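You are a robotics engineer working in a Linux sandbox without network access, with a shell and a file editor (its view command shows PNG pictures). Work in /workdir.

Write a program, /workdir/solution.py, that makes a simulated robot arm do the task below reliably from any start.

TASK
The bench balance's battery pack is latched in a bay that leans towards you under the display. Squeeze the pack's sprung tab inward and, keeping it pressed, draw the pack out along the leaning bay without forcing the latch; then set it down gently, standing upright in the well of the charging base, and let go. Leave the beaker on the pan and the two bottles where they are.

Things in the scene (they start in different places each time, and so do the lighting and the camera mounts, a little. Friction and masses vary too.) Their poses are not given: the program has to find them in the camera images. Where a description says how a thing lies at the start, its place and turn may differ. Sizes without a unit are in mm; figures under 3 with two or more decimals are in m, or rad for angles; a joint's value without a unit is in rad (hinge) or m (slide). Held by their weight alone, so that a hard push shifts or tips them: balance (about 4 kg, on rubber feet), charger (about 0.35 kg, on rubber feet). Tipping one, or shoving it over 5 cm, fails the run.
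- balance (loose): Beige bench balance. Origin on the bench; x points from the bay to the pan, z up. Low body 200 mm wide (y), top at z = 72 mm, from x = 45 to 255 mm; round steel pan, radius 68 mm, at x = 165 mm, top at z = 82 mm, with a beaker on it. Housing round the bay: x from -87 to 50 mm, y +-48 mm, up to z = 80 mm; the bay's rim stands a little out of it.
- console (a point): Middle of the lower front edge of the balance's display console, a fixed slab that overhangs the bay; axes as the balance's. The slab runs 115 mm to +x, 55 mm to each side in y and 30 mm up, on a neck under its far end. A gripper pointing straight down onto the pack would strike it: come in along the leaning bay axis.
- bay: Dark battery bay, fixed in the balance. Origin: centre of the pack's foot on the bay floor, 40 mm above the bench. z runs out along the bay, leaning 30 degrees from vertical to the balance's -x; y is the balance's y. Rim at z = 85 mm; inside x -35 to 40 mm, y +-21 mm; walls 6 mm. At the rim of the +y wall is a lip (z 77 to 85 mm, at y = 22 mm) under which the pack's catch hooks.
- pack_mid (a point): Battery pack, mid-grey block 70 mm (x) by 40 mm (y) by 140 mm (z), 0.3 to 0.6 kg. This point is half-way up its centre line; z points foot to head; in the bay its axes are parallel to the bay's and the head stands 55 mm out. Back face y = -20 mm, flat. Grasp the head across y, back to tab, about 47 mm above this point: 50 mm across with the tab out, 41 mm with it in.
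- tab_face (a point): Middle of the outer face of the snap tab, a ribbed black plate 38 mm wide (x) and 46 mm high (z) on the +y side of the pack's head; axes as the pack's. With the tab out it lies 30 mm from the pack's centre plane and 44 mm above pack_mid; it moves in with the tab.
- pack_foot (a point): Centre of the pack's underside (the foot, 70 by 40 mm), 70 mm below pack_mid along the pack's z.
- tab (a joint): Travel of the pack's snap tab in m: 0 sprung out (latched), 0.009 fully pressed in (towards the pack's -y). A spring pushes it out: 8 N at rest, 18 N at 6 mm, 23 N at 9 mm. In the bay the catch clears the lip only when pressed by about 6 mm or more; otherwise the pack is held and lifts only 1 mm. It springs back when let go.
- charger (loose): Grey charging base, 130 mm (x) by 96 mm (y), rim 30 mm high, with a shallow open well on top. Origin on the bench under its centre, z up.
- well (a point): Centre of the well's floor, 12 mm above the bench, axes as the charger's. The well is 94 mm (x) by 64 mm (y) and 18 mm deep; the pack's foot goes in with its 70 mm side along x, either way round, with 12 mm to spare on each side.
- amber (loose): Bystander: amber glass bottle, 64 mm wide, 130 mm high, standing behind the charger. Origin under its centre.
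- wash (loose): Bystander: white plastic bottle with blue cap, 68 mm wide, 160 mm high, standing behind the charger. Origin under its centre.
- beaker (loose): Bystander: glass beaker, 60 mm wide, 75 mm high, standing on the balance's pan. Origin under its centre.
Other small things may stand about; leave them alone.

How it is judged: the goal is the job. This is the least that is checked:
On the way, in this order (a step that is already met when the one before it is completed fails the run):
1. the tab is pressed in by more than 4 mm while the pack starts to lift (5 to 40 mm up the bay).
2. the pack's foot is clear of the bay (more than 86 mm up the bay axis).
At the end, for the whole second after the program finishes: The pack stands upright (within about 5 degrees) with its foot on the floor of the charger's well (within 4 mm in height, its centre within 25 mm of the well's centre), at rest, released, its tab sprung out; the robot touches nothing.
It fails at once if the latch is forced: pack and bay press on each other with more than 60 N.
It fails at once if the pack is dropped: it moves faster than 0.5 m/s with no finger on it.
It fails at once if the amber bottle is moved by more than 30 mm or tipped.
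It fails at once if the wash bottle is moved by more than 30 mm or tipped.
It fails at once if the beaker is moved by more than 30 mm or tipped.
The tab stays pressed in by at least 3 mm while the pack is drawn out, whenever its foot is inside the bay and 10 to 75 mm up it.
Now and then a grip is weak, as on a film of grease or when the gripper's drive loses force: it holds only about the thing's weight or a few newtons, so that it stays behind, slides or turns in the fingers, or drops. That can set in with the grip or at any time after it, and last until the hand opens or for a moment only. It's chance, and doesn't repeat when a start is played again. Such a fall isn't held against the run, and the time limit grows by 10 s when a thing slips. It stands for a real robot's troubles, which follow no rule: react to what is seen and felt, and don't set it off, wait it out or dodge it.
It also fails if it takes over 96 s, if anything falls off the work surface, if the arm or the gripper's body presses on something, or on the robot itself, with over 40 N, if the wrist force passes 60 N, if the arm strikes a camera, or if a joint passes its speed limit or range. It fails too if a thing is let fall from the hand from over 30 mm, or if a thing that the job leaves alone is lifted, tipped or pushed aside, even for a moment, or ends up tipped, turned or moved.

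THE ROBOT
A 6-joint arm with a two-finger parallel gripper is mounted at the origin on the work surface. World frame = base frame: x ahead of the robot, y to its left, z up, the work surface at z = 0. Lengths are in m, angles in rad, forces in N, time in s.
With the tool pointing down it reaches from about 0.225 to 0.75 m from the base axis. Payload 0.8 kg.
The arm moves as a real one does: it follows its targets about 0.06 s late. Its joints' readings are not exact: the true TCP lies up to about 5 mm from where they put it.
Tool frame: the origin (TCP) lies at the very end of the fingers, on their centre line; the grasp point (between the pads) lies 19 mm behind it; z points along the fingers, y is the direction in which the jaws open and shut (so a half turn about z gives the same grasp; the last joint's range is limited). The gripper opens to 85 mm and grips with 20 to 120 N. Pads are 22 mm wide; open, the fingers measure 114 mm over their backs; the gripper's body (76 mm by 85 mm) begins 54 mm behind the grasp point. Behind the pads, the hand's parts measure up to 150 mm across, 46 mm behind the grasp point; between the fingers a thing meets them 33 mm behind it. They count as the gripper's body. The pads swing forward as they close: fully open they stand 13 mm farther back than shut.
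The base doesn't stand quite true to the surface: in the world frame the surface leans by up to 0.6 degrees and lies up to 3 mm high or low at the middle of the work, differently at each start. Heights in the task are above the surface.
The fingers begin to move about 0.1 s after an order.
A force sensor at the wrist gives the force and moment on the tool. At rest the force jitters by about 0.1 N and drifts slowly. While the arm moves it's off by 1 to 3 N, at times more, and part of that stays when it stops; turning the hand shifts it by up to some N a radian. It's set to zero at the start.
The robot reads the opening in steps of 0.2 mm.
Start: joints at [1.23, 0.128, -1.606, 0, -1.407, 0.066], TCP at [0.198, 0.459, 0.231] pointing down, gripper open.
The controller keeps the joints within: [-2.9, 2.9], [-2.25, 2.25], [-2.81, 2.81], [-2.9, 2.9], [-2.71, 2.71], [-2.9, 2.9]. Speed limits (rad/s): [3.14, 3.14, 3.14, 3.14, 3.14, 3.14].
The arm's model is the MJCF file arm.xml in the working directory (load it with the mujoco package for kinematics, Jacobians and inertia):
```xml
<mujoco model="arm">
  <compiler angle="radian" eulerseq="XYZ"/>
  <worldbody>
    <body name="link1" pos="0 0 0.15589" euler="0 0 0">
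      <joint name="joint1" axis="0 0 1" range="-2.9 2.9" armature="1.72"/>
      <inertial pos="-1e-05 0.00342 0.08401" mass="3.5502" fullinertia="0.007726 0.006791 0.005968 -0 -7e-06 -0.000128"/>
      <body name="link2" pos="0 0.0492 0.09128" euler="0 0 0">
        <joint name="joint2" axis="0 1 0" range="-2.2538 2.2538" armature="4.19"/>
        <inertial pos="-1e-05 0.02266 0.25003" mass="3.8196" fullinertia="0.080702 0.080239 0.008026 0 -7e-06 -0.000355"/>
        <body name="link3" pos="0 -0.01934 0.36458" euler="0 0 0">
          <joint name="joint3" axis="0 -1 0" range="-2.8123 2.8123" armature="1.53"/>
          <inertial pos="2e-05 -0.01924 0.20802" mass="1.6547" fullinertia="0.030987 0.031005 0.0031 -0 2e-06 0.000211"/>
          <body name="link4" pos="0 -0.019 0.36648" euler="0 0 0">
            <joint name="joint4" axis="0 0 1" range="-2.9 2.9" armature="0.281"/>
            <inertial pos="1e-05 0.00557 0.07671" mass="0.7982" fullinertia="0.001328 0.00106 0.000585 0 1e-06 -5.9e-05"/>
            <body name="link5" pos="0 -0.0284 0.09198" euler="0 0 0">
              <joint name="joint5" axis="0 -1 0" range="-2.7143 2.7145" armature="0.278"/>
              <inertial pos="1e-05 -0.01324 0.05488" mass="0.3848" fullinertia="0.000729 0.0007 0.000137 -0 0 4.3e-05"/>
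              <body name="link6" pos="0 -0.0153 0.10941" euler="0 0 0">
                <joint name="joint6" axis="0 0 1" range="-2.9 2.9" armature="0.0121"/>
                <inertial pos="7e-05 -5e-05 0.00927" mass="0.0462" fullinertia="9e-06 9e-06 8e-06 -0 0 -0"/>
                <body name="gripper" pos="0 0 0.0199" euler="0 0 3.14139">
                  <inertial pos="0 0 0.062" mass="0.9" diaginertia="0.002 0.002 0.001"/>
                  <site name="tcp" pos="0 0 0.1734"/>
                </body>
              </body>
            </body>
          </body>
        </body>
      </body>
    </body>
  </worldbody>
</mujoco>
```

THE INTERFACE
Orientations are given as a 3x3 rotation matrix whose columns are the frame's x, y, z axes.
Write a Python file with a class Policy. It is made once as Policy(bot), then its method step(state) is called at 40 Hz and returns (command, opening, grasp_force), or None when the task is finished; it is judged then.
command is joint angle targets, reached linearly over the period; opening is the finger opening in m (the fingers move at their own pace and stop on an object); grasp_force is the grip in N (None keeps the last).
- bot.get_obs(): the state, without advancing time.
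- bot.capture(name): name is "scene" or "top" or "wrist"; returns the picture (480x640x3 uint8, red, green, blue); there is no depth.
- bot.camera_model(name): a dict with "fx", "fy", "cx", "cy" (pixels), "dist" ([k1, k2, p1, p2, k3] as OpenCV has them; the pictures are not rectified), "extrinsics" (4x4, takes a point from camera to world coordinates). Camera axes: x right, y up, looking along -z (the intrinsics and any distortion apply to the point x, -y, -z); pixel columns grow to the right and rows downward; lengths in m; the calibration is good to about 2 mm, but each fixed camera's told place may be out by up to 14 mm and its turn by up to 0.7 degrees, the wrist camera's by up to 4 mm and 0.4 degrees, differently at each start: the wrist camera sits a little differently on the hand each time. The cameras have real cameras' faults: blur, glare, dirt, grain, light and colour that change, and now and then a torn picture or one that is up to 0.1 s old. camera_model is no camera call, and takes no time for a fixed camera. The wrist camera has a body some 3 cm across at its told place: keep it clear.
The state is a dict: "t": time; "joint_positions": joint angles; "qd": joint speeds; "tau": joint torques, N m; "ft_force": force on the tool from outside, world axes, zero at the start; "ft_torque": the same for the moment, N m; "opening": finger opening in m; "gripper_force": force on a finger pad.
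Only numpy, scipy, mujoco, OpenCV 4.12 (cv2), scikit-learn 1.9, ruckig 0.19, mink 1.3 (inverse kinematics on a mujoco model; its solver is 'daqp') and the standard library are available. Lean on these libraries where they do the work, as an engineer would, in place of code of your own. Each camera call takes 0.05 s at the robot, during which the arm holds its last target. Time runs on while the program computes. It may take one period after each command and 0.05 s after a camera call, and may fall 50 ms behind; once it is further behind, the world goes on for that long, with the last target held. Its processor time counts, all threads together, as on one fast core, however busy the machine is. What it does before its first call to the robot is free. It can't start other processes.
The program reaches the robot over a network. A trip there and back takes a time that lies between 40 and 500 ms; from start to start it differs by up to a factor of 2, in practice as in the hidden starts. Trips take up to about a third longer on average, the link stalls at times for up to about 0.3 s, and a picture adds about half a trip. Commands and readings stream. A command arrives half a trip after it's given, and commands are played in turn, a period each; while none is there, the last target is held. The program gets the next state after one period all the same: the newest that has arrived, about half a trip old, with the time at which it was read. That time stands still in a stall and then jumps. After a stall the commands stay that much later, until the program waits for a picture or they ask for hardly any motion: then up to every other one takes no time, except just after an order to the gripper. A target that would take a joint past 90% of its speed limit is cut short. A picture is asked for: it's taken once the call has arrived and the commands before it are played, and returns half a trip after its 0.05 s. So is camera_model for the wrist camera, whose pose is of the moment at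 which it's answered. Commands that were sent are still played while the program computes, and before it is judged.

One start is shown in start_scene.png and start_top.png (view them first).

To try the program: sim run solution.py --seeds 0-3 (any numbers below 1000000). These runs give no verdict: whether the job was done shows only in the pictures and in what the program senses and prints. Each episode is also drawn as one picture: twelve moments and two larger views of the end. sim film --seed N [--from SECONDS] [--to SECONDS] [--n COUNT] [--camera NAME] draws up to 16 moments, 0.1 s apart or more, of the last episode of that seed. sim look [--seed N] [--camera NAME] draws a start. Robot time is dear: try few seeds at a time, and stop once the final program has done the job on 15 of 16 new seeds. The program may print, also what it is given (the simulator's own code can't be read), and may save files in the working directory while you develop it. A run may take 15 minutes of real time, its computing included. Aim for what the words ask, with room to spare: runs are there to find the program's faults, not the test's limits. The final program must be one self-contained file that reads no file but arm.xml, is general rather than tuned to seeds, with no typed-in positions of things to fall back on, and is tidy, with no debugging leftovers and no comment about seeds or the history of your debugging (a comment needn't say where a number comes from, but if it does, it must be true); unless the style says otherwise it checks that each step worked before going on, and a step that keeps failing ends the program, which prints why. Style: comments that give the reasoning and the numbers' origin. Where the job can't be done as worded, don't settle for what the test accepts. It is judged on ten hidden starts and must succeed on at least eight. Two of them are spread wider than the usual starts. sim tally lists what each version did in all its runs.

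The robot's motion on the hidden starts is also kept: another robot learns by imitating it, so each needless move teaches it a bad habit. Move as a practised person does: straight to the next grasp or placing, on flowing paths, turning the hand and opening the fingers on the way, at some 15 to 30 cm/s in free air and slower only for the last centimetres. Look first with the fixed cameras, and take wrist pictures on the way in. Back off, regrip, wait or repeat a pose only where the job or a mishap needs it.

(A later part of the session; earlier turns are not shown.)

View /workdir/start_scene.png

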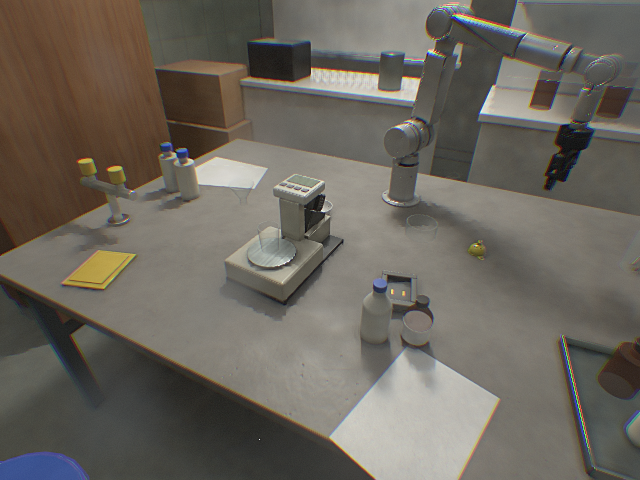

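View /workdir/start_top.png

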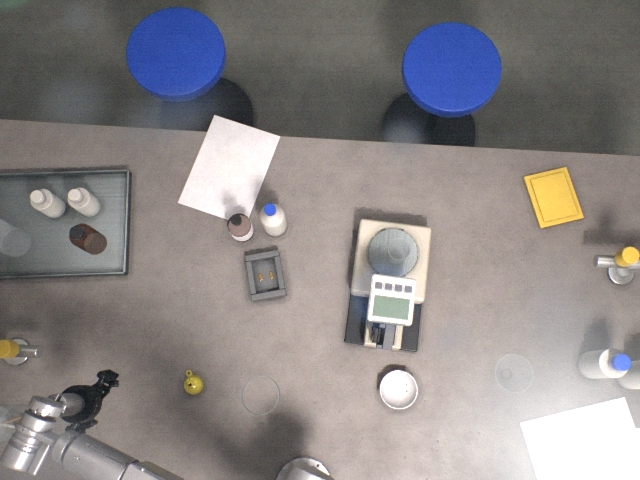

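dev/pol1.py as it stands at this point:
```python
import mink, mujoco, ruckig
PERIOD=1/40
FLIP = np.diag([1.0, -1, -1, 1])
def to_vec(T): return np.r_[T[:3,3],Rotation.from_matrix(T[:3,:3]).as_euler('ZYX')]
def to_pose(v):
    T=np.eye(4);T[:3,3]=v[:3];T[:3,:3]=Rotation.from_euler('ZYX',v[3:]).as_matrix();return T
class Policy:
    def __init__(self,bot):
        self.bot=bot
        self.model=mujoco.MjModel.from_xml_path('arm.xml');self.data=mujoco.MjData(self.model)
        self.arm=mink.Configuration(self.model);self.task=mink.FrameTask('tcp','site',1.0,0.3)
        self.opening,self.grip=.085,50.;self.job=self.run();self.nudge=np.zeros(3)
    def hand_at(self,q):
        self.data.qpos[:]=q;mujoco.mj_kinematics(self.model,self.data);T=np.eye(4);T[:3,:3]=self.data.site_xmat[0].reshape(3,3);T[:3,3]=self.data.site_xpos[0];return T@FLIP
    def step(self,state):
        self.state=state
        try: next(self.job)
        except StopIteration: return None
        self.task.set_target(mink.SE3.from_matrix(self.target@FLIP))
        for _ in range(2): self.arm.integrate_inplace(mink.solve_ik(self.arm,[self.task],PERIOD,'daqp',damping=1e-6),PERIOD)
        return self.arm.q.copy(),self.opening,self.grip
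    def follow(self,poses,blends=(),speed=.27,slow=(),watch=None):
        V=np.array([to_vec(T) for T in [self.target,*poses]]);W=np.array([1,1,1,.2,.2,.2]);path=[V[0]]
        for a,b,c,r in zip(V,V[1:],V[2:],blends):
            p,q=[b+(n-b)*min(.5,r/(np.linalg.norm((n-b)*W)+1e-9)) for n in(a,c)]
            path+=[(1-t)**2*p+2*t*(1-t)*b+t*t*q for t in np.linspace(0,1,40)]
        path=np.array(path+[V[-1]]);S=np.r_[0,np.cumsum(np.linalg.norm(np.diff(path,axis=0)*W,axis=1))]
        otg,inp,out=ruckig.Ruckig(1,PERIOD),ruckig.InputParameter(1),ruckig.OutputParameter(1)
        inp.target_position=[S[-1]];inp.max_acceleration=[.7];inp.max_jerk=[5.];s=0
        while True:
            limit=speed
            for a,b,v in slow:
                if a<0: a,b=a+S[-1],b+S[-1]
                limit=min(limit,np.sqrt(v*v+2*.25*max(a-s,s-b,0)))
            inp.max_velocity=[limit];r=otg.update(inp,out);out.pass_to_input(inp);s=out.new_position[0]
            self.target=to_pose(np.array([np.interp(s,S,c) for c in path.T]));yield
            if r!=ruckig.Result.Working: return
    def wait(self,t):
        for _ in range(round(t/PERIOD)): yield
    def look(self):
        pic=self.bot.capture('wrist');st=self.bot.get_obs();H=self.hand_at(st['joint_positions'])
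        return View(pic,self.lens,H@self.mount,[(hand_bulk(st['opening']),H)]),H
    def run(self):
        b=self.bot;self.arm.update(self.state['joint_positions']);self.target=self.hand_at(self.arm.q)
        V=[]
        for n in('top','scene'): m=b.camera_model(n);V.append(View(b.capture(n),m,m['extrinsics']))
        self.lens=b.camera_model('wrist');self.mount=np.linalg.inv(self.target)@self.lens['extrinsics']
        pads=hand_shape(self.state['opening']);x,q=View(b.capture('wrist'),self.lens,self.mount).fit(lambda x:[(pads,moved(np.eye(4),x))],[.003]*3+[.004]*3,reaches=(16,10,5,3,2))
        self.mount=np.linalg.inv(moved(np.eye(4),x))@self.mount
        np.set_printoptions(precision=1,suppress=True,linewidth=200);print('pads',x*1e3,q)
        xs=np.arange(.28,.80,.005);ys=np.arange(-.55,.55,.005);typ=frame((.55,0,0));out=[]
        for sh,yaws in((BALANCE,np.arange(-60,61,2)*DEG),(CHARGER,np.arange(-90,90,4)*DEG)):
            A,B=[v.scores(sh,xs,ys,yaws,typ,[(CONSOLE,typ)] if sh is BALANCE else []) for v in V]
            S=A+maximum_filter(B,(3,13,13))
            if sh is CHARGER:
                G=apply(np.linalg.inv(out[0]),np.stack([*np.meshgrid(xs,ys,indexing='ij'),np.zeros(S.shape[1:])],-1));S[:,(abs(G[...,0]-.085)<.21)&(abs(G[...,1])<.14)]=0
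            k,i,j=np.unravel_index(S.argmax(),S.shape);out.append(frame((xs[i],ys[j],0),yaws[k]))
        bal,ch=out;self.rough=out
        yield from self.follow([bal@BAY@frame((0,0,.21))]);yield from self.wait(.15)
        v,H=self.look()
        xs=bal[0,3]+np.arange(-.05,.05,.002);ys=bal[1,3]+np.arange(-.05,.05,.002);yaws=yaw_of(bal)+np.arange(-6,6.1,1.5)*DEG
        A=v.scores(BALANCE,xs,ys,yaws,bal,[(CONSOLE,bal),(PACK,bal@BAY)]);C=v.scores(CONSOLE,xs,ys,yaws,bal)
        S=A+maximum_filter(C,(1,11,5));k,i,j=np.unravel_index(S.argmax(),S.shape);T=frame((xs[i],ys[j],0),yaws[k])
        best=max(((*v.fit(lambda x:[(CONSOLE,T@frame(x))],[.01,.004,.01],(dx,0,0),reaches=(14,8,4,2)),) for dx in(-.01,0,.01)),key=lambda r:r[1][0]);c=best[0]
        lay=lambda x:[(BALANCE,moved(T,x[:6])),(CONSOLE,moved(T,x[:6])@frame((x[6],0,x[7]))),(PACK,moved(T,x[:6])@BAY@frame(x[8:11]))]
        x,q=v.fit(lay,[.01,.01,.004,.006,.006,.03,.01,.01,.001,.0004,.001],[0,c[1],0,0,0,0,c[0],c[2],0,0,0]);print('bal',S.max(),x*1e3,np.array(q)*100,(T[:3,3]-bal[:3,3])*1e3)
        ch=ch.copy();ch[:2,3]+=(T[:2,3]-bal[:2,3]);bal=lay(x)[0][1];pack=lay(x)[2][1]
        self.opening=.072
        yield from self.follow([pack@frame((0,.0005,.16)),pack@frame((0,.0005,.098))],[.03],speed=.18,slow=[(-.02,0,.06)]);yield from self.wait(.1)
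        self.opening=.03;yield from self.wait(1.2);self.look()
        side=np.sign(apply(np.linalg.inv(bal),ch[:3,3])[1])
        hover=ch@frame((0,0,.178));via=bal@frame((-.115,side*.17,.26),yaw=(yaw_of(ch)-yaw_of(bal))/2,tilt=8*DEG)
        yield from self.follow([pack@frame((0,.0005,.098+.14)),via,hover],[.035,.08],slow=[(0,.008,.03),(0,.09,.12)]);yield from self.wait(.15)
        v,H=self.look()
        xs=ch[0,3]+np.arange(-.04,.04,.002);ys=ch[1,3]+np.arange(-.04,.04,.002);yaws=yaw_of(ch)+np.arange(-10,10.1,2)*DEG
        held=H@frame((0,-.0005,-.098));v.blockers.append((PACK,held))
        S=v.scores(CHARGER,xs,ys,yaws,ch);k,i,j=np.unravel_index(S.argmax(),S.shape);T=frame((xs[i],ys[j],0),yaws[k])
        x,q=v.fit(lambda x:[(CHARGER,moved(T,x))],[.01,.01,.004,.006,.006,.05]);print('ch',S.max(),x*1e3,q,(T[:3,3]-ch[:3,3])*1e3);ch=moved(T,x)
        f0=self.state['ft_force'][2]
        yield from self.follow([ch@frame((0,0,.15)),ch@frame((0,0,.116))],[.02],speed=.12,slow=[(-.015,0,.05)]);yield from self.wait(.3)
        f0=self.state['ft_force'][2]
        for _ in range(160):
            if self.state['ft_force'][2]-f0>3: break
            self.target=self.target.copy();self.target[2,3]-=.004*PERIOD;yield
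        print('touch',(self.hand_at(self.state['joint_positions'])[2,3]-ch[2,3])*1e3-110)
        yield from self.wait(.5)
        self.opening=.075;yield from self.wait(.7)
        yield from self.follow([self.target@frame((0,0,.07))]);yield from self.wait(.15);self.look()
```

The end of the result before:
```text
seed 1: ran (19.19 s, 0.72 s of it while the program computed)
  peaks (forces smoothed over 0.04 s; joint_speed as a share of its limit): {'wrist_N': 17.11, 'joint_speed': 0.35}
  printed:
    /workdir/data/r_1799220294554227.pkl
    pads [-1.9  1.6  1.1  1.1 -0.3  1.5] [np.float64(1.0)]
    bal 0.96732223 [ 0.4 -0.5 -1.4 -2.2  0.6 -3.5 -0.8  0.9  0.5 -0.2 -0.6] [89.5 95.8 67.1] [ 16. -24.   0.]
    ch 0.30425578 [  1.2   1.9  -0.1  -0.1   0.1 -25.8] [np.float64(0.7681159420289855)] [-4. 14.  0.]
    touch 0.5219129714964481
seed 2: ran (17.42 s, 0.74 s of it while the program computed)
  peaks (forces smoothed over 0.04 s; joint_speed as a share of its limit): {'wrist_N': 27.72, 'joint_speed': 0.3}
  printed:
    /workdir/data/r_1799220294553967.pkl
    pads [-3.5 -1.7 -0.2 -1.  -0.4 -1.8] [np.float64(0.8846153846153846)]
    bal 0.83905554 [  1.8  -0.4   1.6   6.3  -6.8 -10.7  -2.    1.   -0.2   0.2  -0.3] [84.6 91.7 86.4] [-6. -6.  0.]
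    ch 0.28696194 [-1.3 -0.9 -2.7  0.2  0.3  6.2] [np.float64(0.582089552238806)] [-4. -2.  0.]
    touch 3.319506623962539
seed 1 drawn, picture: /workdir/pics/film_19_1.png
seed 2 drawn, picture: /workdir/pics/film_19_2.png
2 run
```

```bash
cd /workdir; cat > dev/plot.py <<'E'
import pickle,sys,cv2,numpy as np
def plot(f,t0=0,t1=1e9,W=1900):
    d=pickle.load(open(f,'rb'));L=[l for l in d['log'] if t0<=l['st']['t']<=t1 and l['cmd'] is not None];t=np.array([l['st']['t'] for l in L])
    g=lambda k:np.array([l['st'][k] for l in L]);R=np.array([l['H'][:3,:3] for l in L])
    rows=[('F hand',np.einsum('nji,nj->ni',R,g('ft_force'))),('T hand',np.einsum('nji,nj->ni',R,g('ft_torque'))),('open,gripF,cmd',np.c_[g('opening')*1e3,g('gripper_force'),[l['cmd'][1]*1e3 for l in L]]),('z,ztarget,speed',np.c_[[l['H'][2,3]*1e3 for l in L],[l['target'][2,3]*1e3 for l in L],np.r_[0,np.linalg.norm(np.diff([l['target'][:3,3] for l in L],axis=0),axis=1)*4e4]])]
    out=[]
    for n,y in rows:
        im=np.full((200,W,3),255,np.uint8);lo,hi=y.min(),y.max()+1e-6;X=lambda t_:(60+(t_-t[0])/(t[-1]-t[0])*(W-70));Y=lambda v:190-(v-lo)/(hi-lo)*180
        for k in range(int(t[0])+1,int(t[-1])+1): cv2.line(im,(int(X(k)),0),(int(X(k)),200),(225,)*3);cv2.putText(im,str(k),(int(X(k)),198),0,.4,(0,0,0))
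        for v in np.linspace(lo,hi,5): cv2.putText(im,'%.2f'%v,(0,int(Y(v))+4),0,.4,(0,0,0));cv2.line(im,(60,int(Y(v))),(W,int(Y(v))),(235,)*3)
        for c,col in zip(y.T,((0,0,255),(0,160,0),(255,0,0))): cv2.polylines(im,[np.c_[X(t),Y(c)].astype(np.int32)],False,col,1,cv2.LINE_AA)
        cv2.putText(im,n,(70,15),0,.5,(0,0,0));out.append(im)
    P=[p['img'][:,:,::-1] for p in d['pics'][3:] if t0<=p['st']['t']<=t1][:8]
    while len(P)%4 or not P: P.append(np.zeros((480,640,3),np.uint8))
    for i in range(0,len(P),4): out.append(cv2.resize(np.hstack(P[i:i+4]),(W,W*480//2560),interpolation=cv2.INTER_AREA))
    return np.vstack(out)
if __name__=='__main__': cv2.imwrite(sys.argv[2],plot(sys.argv[1],*map(float,sys.argv[3:])))
E
python dev/plot.py data/r_1799220294554227.pkl pics/a.png; python dev/plot.py data/r_1799220294553967.pkl pics/b.png
```

View /workdir/pics/a.png

View /workdir/pics/b.png

View /workdir/pics/film_19_2.png

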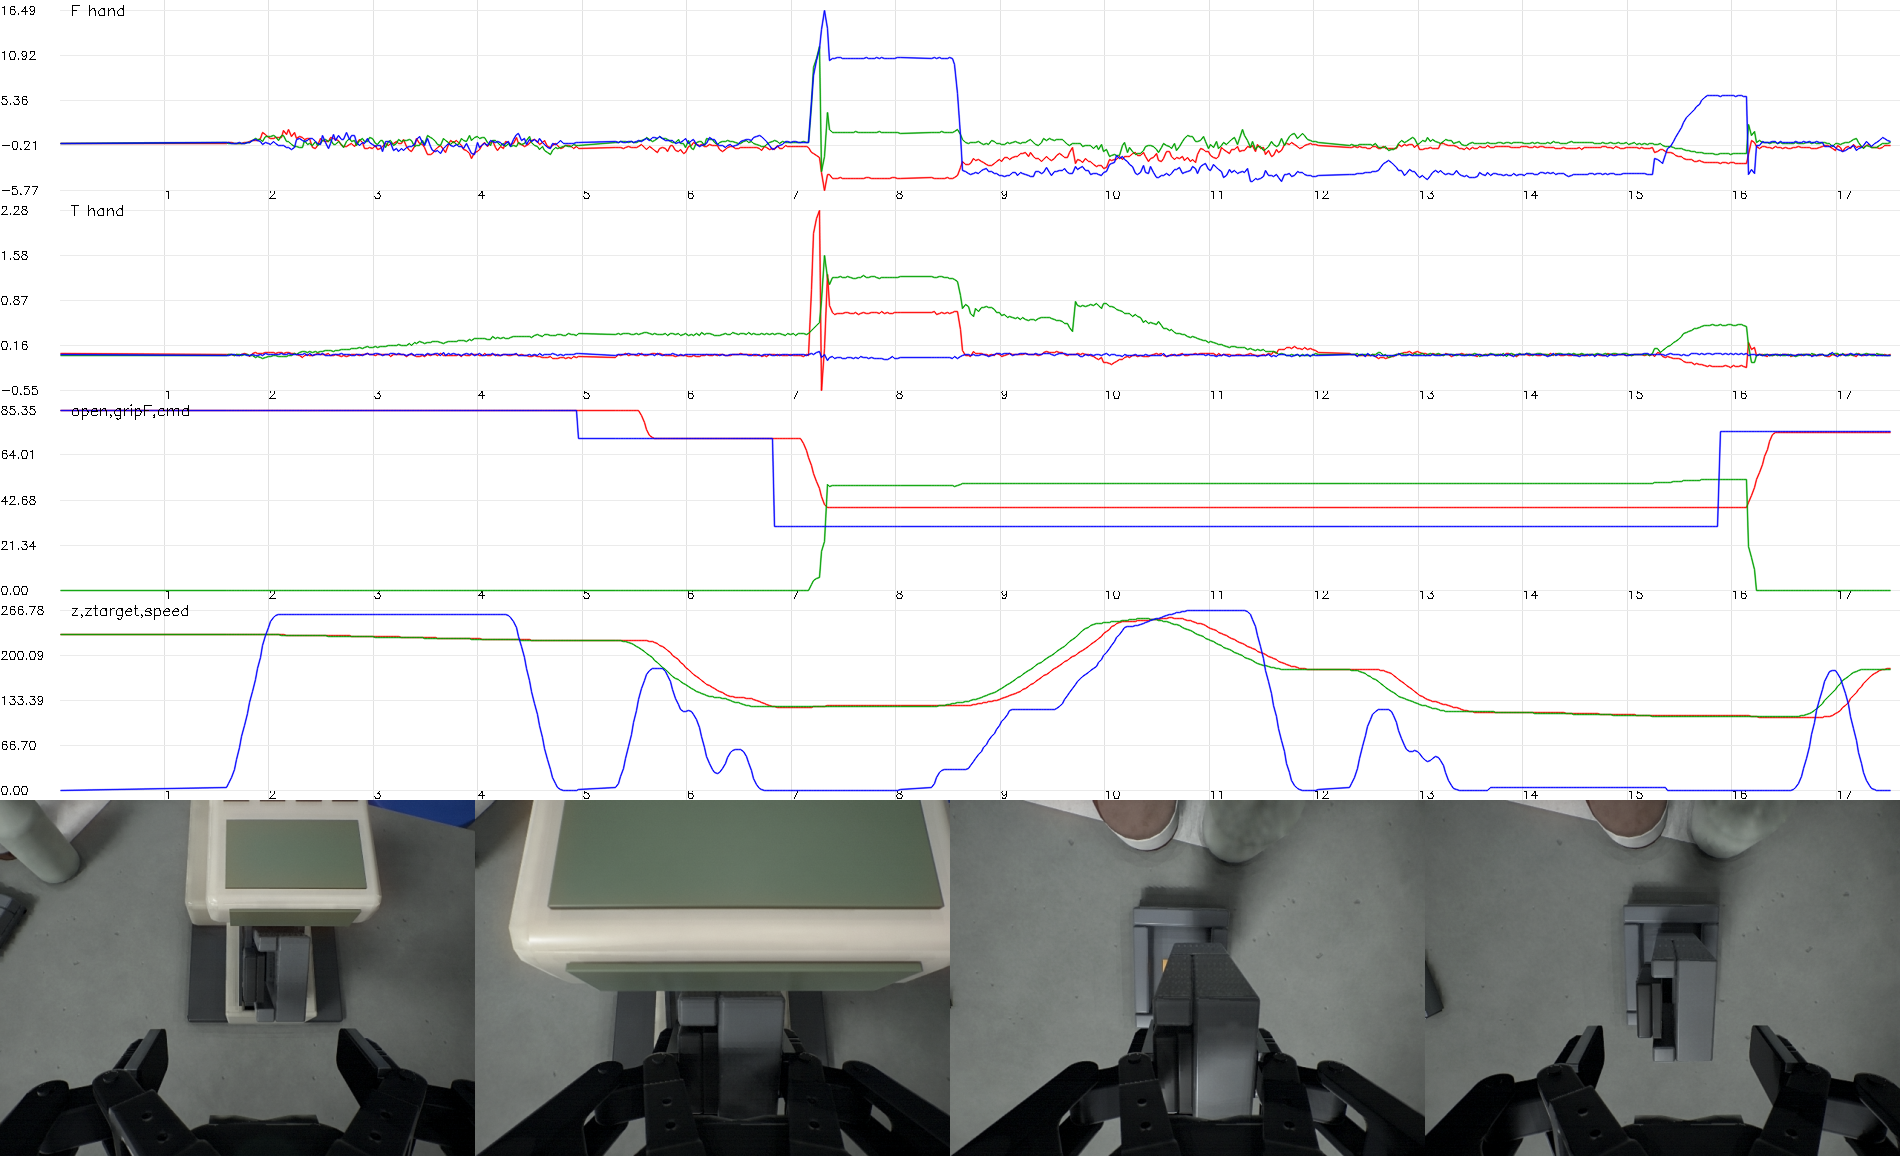

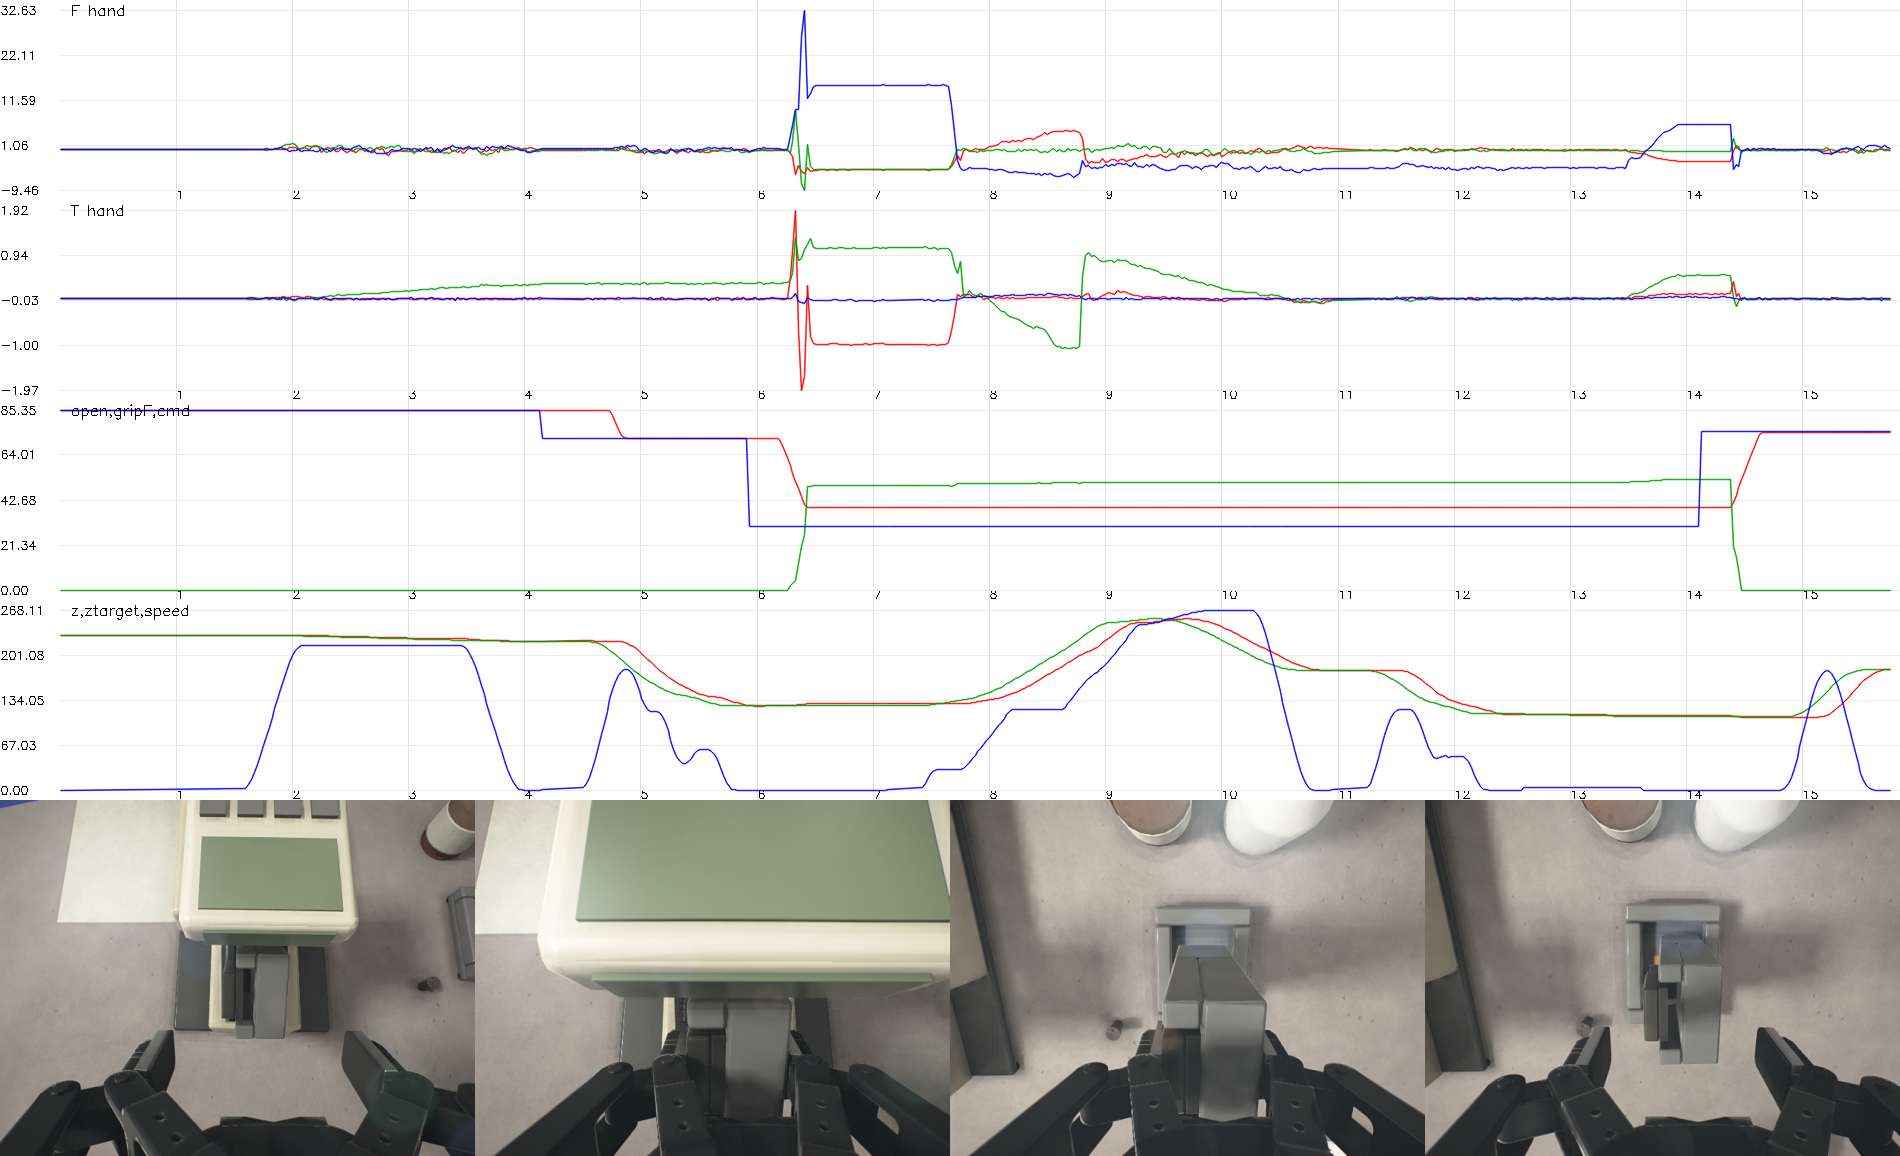

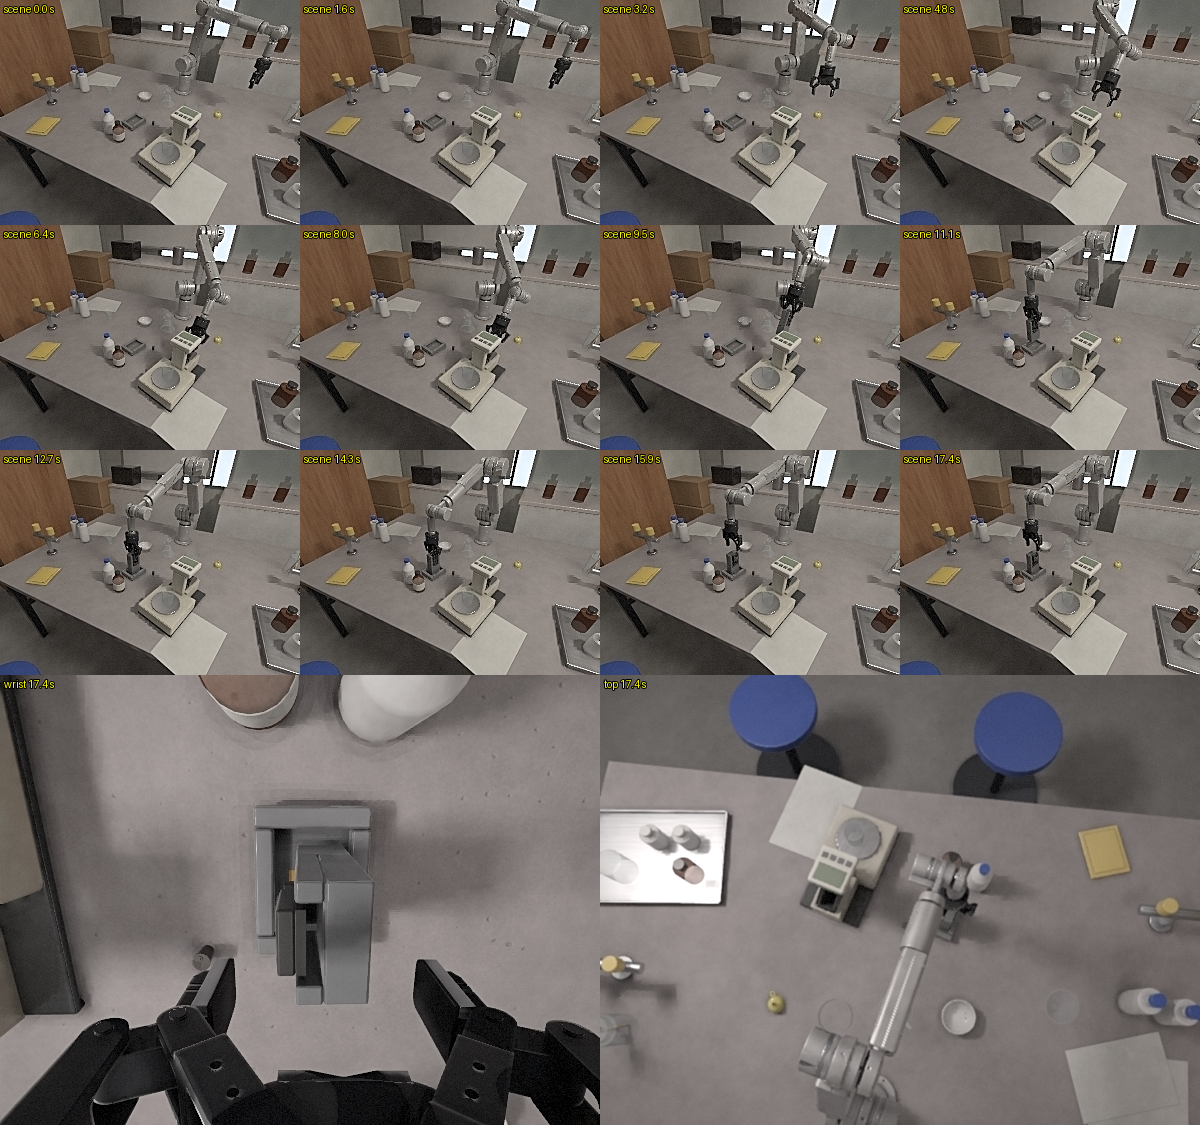

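```bash
cd /workdir; python - <<'E'
s=open('dev/pol1.py').read()
s=s.replace("self.opening=.03;yield from self.wait(1.2);self.look()","""G=self.target
        sw=lambda w:.013*(w/.085)**2.4
        for k in range(1,30):
            self.opening=max(.072-.06*PERIOD*k,.03);w=np.clip(.072-.06*(PERIOD*k-.05),.041,.059)
            self.target=G@frame((0,0,sw(.059)-sw(w)));yield
        yield from self.wait(.4)""")
i=s.index("        yield from self.follow([pack@frame((0,.0005,.098+.14))")
s=s[:i]+'''        g=self.follow([pack@frame((.002,.0005,.13)),pack@frame((.002,.0005,.098+.14)),via,hover],[.01,.035,.08],slow=[(0,.008,.03),(0,.09,.12)])
        for _ in g:
            if abs(apply(np.linalg.inv(bal),self.target[:3,3])[1])>.13 and self.opening<.08: self.opening=.085;at=self.target.copy();n=0
            if self.opening>.08:
                n+=1
                if n>8: break
            yield
        for dx,z in((0,.3),(0,.2)):
            yield from self.follow([frame((at[0,3]+.03,at[1,3]-side*-.05,z),yaw_of(at))]);yield from self.wait(.3);self.look()
'''
open('dev/pol2.py','w').write(s)
E
cat dev/vis2.py dev/shapes.py dev/pol2.py dev/shim.py > dev/t2.py; sim run dev/t2.py --seeds 3-5 | tee /tmp/o; python - <<'E'
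import re,sys,cv2,numpy as np;sys.path.insert(0,'dev')
from plot import plot
cv2.imwrite('pics/a.png',np.vstack([plot(f,4)[[*range(200),*range(400,600),*range(800,1156)]] for f in re.findall(r'/workdir/data/\S+',open('/tmp/o').read())]))
E
```

View /workdir/pics/a.png

```text
seed 3: ran (14.18 s, 0.57 s of it while the program computed)
  peaks (forces smoothed over 0.04 s; joint_speed as a share of its limit): {'wrist_N': 9.84, 'joint_speed': 0.43}
  printed:
    /workdir/data/r_1799220413816373.pkl
    pads [-0.1 -1.2  2.2  0.8 -0.1  0.9] [np.float64(0.9807692307692307)]
    bal 0.81983304 [ -0.6  -0.7  -3.6   1.1   5.2 -12.8  -5.7   0.6   0.1  -0.   -0.1] [100.   94.8  70.7] [ 4. 12.  0.]
seed 4: ran (13.57 s, 0.57 s of it while the program computed)
  peaks (forces smoothed over 0.04 s; joint_speed as a share of its limit): {'wrist_N': 9.48, 'joint_speed': 0.34}
  printed:
    /workdir/data/r_1799220413832727.pkl
    pads [ 0.6 -1.1 -2.6  2.  -0.   2.7] [np.float64(1.0)]
    bal 0.7729292 [ 0.5  0.3  3.3 -3.2 -2.8 -7.6 -2.   0.4 -0.8 -0.1 -0.7] [75.  93.2 80.2] [16. -6.  0.]
seed 5: ran (13.92 s, 0.6 s of it while the program computed)
  peaks (forces smoothed over 0.04 s; joint_speed as a share of its limit): {'wrist_N': 11.08, 'joint_speed': 0.36}
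  printed:
    /workdir/data/r_1799220413893144.pkl
    pads [ 2.4 -2.  -1.3 -0.5 -0.1 -0.9] [np.float64(1.0)]
    bal 0.9463521 [ 1.1  0.8 -1.8  5.3 -6.7 11.  -2.2  1.8 -0.2 -0.  -0.6] [87.2 86.5 90.3] [ 4. -2.  0.]
seed 3 drawn, picture: /workdir/pics/film_22_3.png
seed 4 drawn, picture: /workdir/pics/film_22_4.png
seed 5 drawn, picture: /workdir/pics/film_22_5.png
3 run
```

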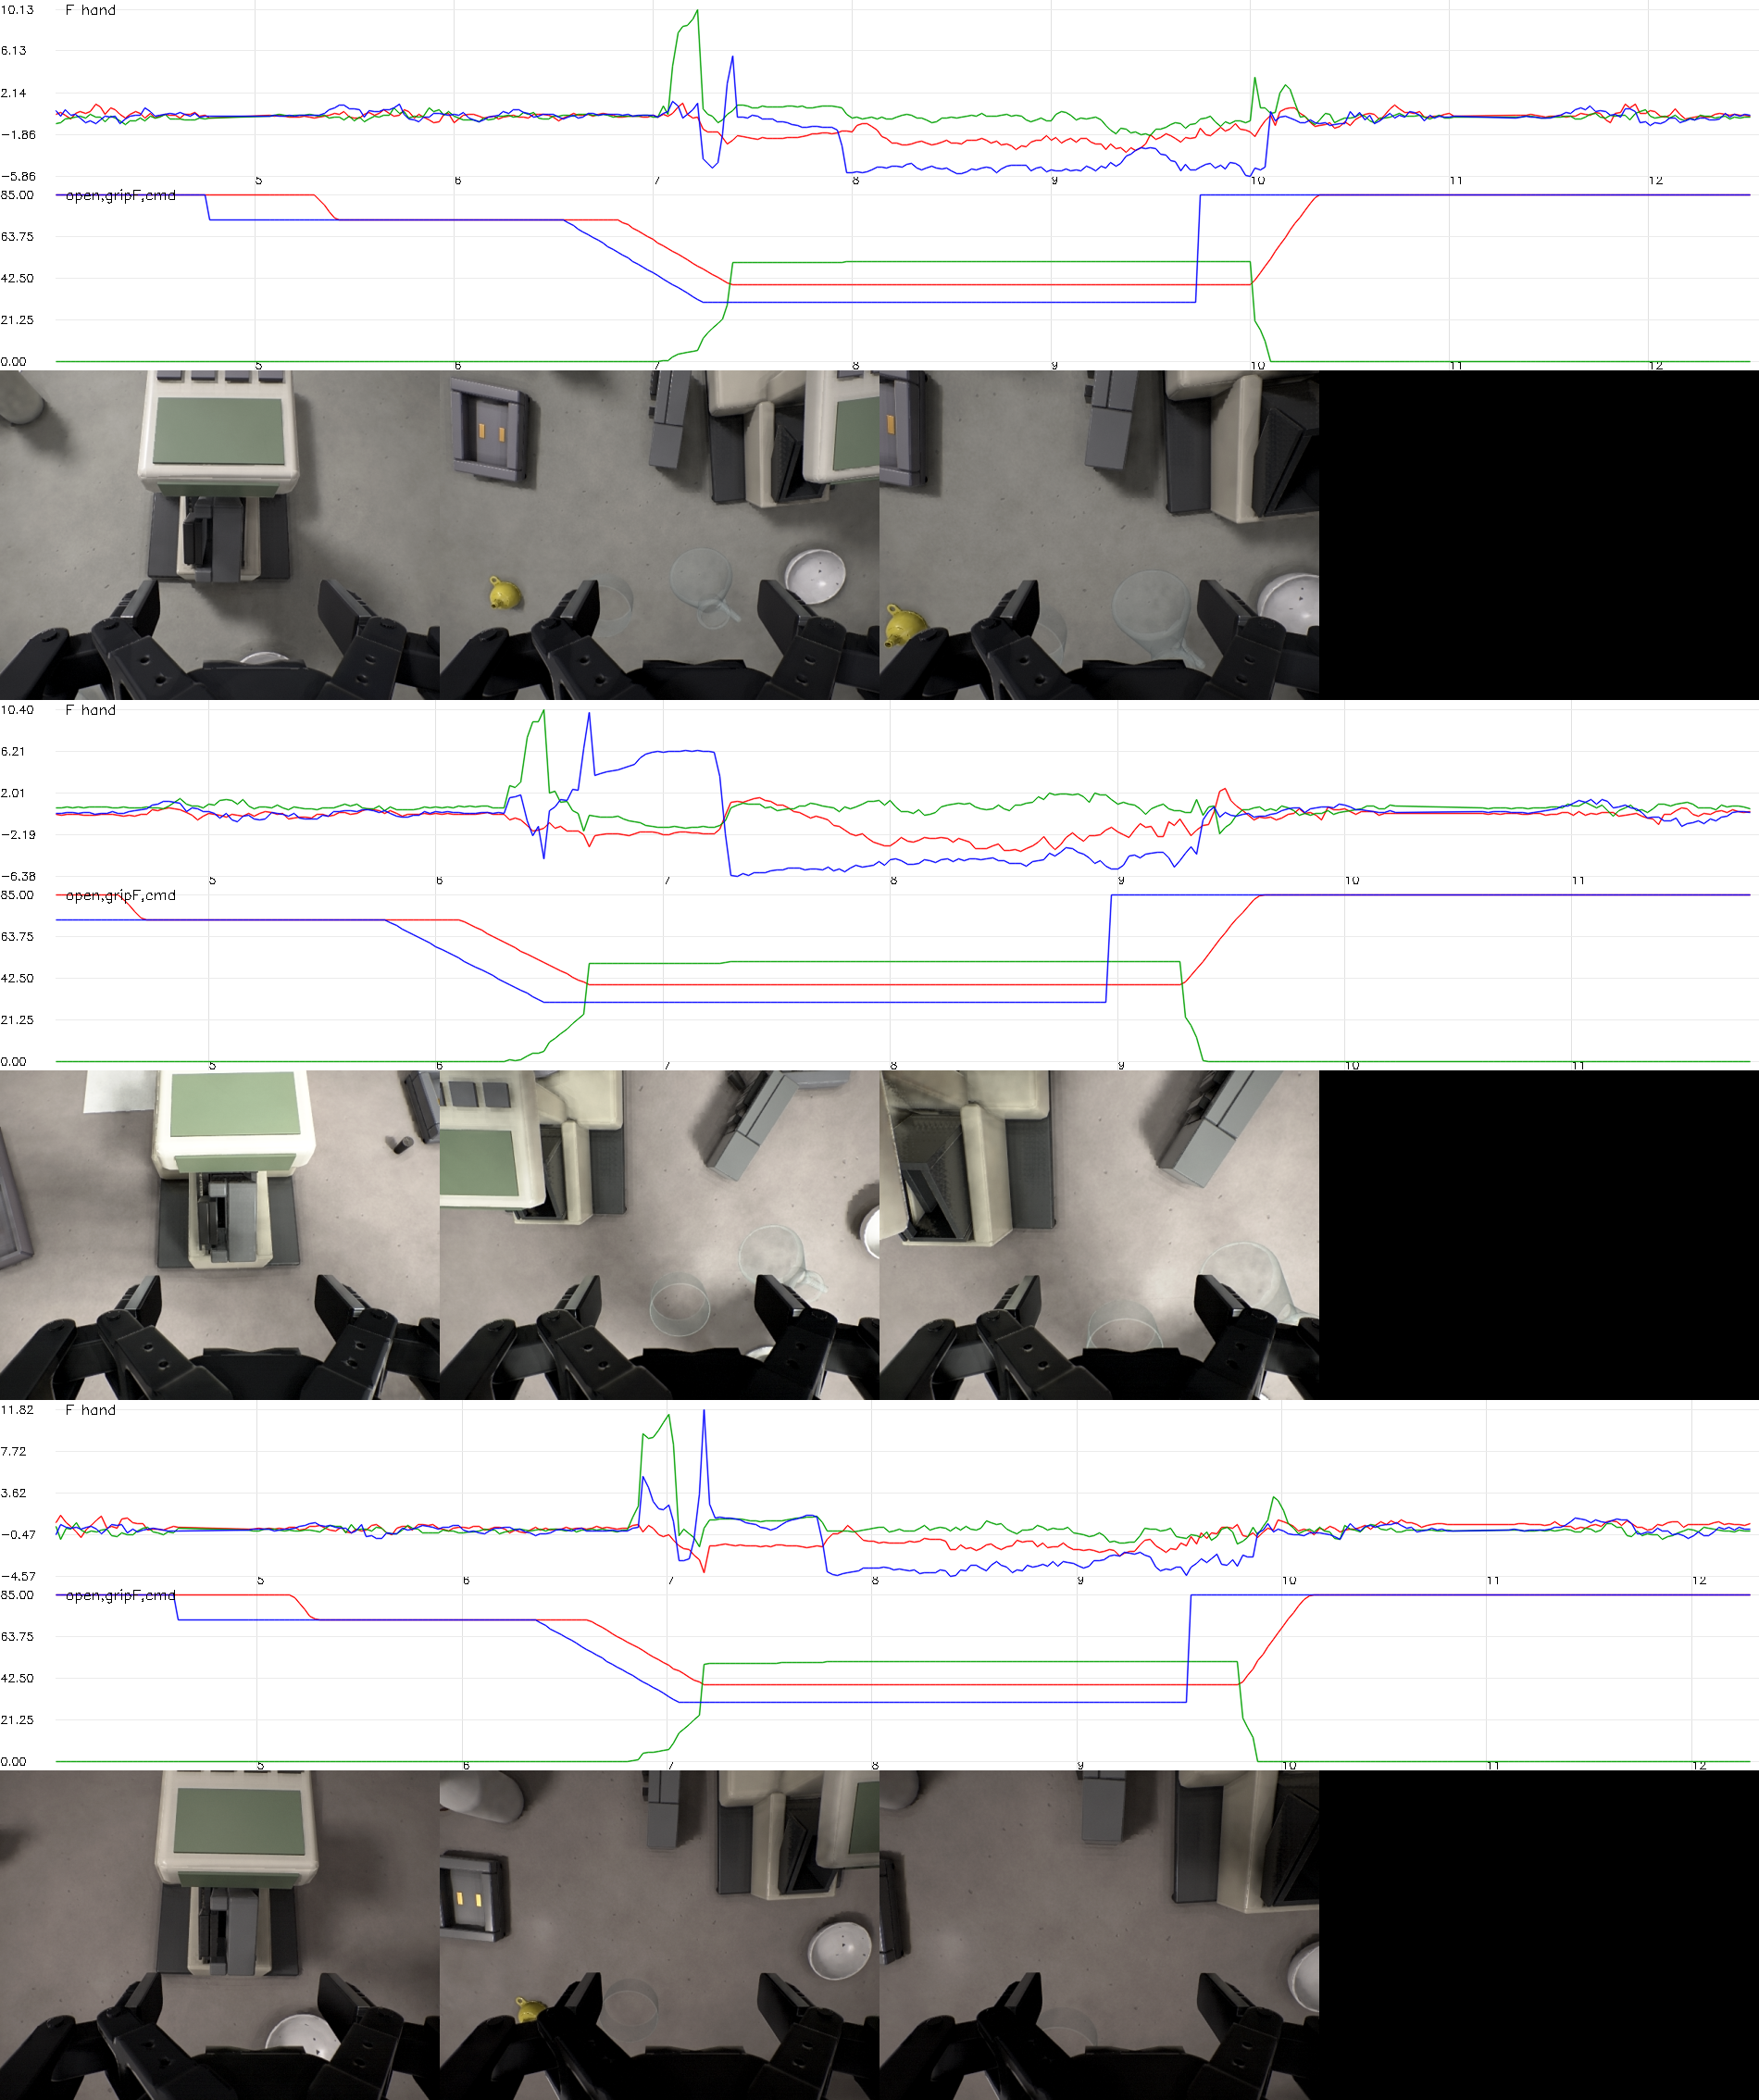

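```bash
cd /workdir; python - <<'E'
import pickle,cv2,numpy as np
def c(f,k,x,y,w,h,s):
    im=pickle.load(open('data/r_%s.pkl'%f,'rb'))['pics'][k]['img'];return cv2.resize((255*(im[y:y+h,x:x+w,::-1]/255)**.7).astype(np.uint8),None,fx=s,fy=s,interpolation=cv2.INTER_CUBIC)
cv2.imwrite('pics/z.png',np.vstack([np.hstack([c(1799220413832727,4,360,0,225,200,4),c(1799220413816373,4,240,0,225,200,4)]),np.hstack([c(1799220294553967,5,200,120,300,300,3),c(1799220294554227,6,200,100,300,300,3)])]))
E
```

View /workdir/pics/z.png

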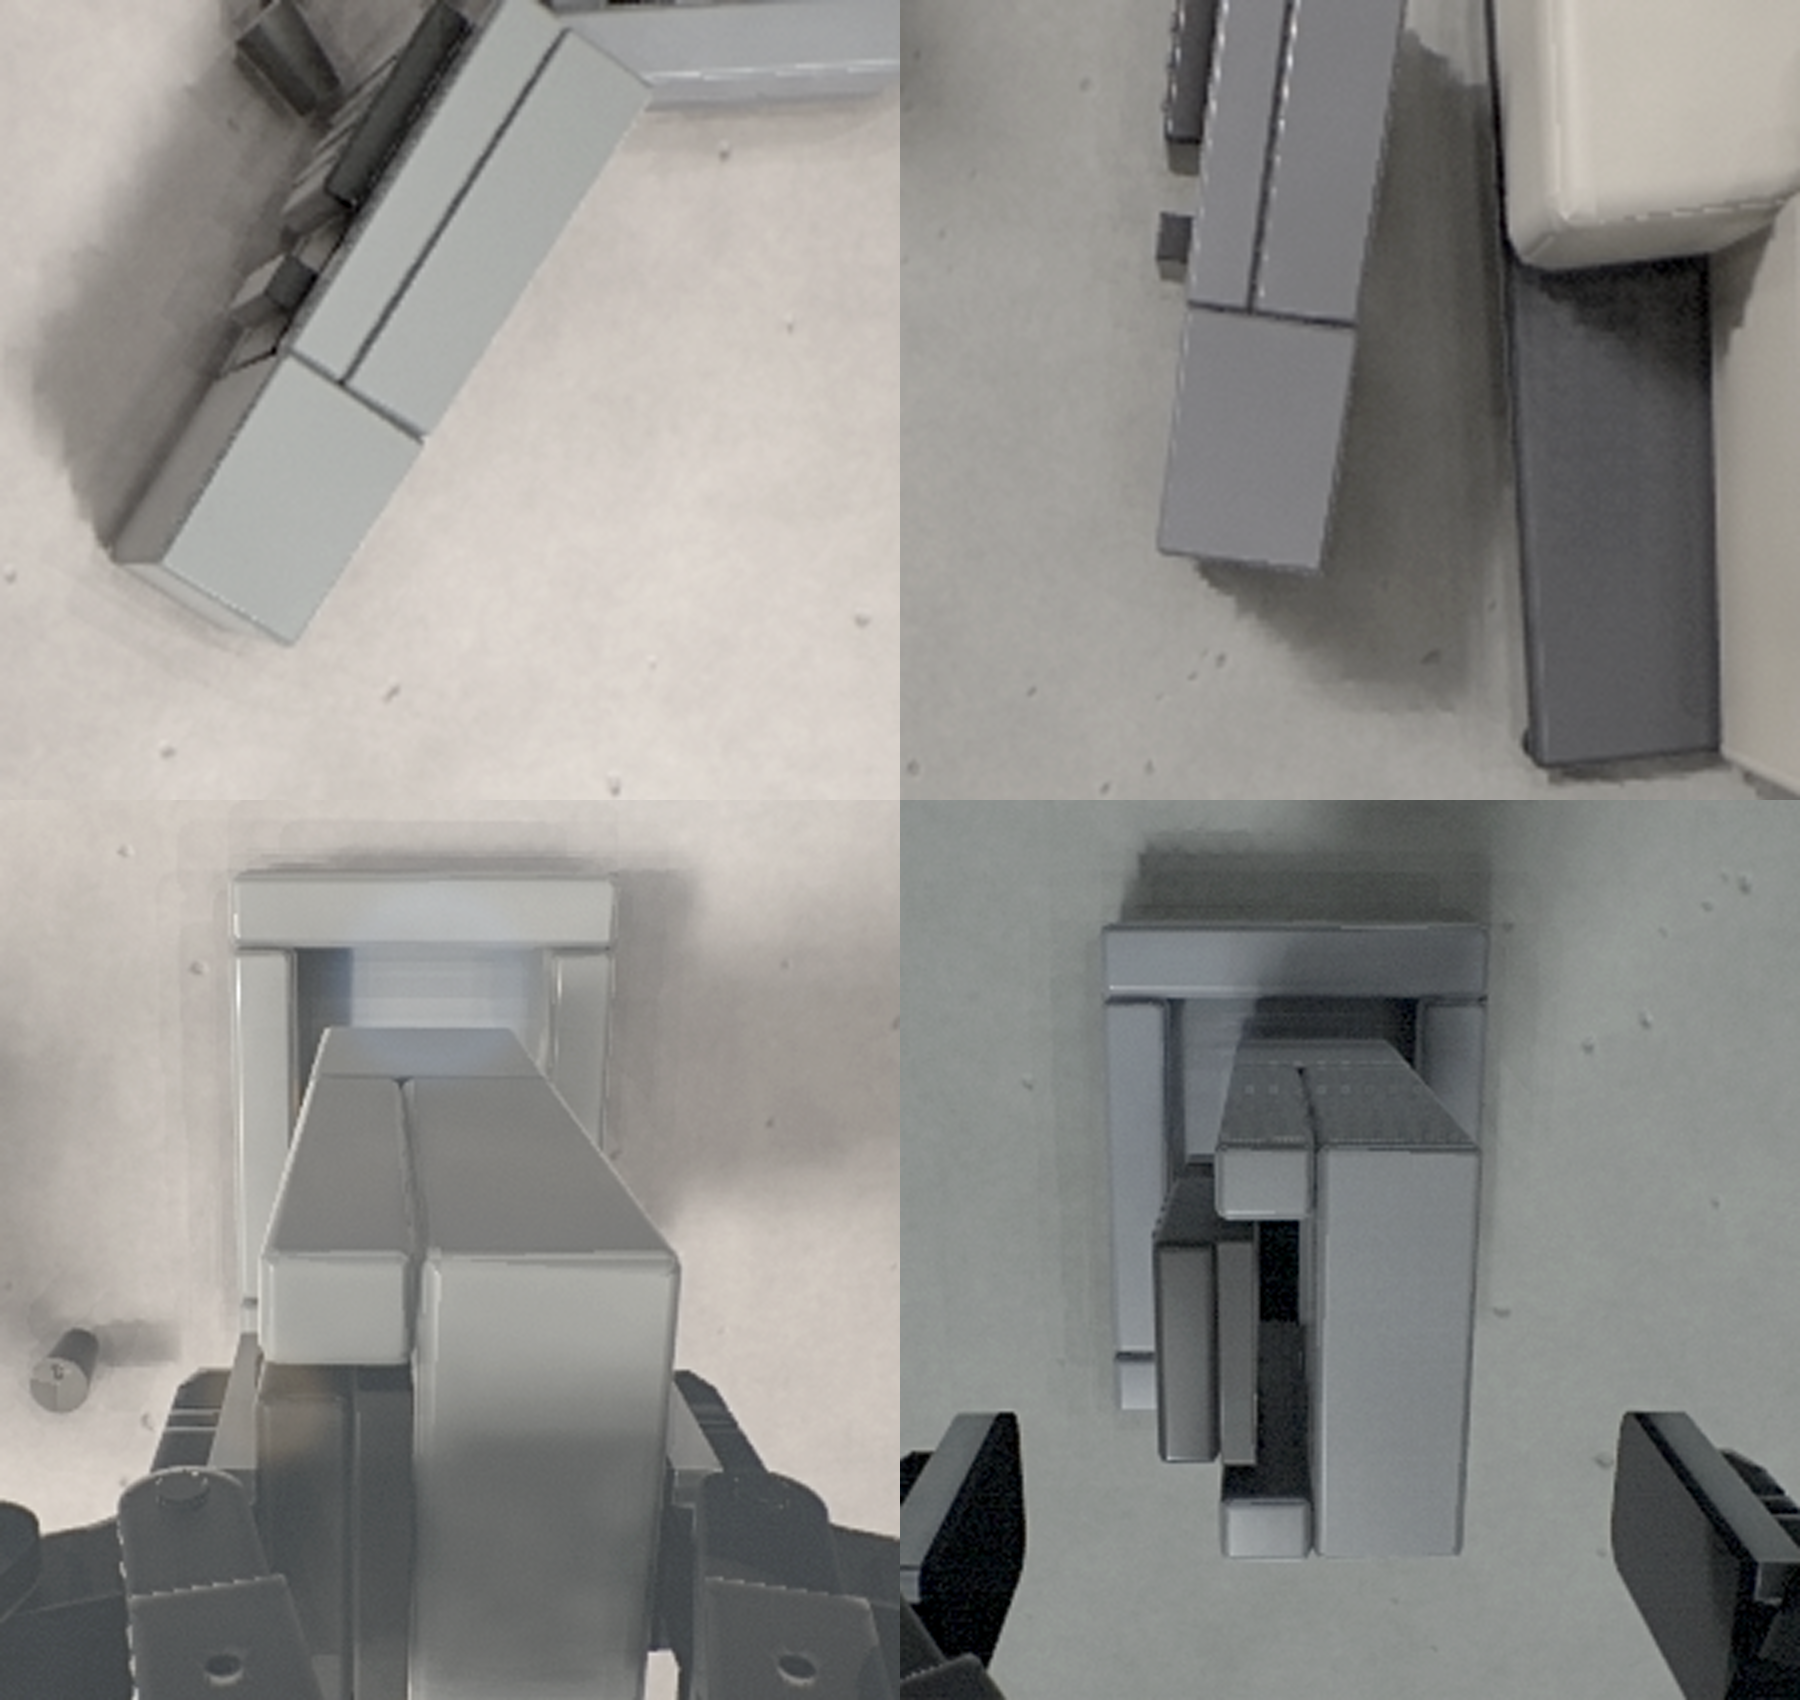

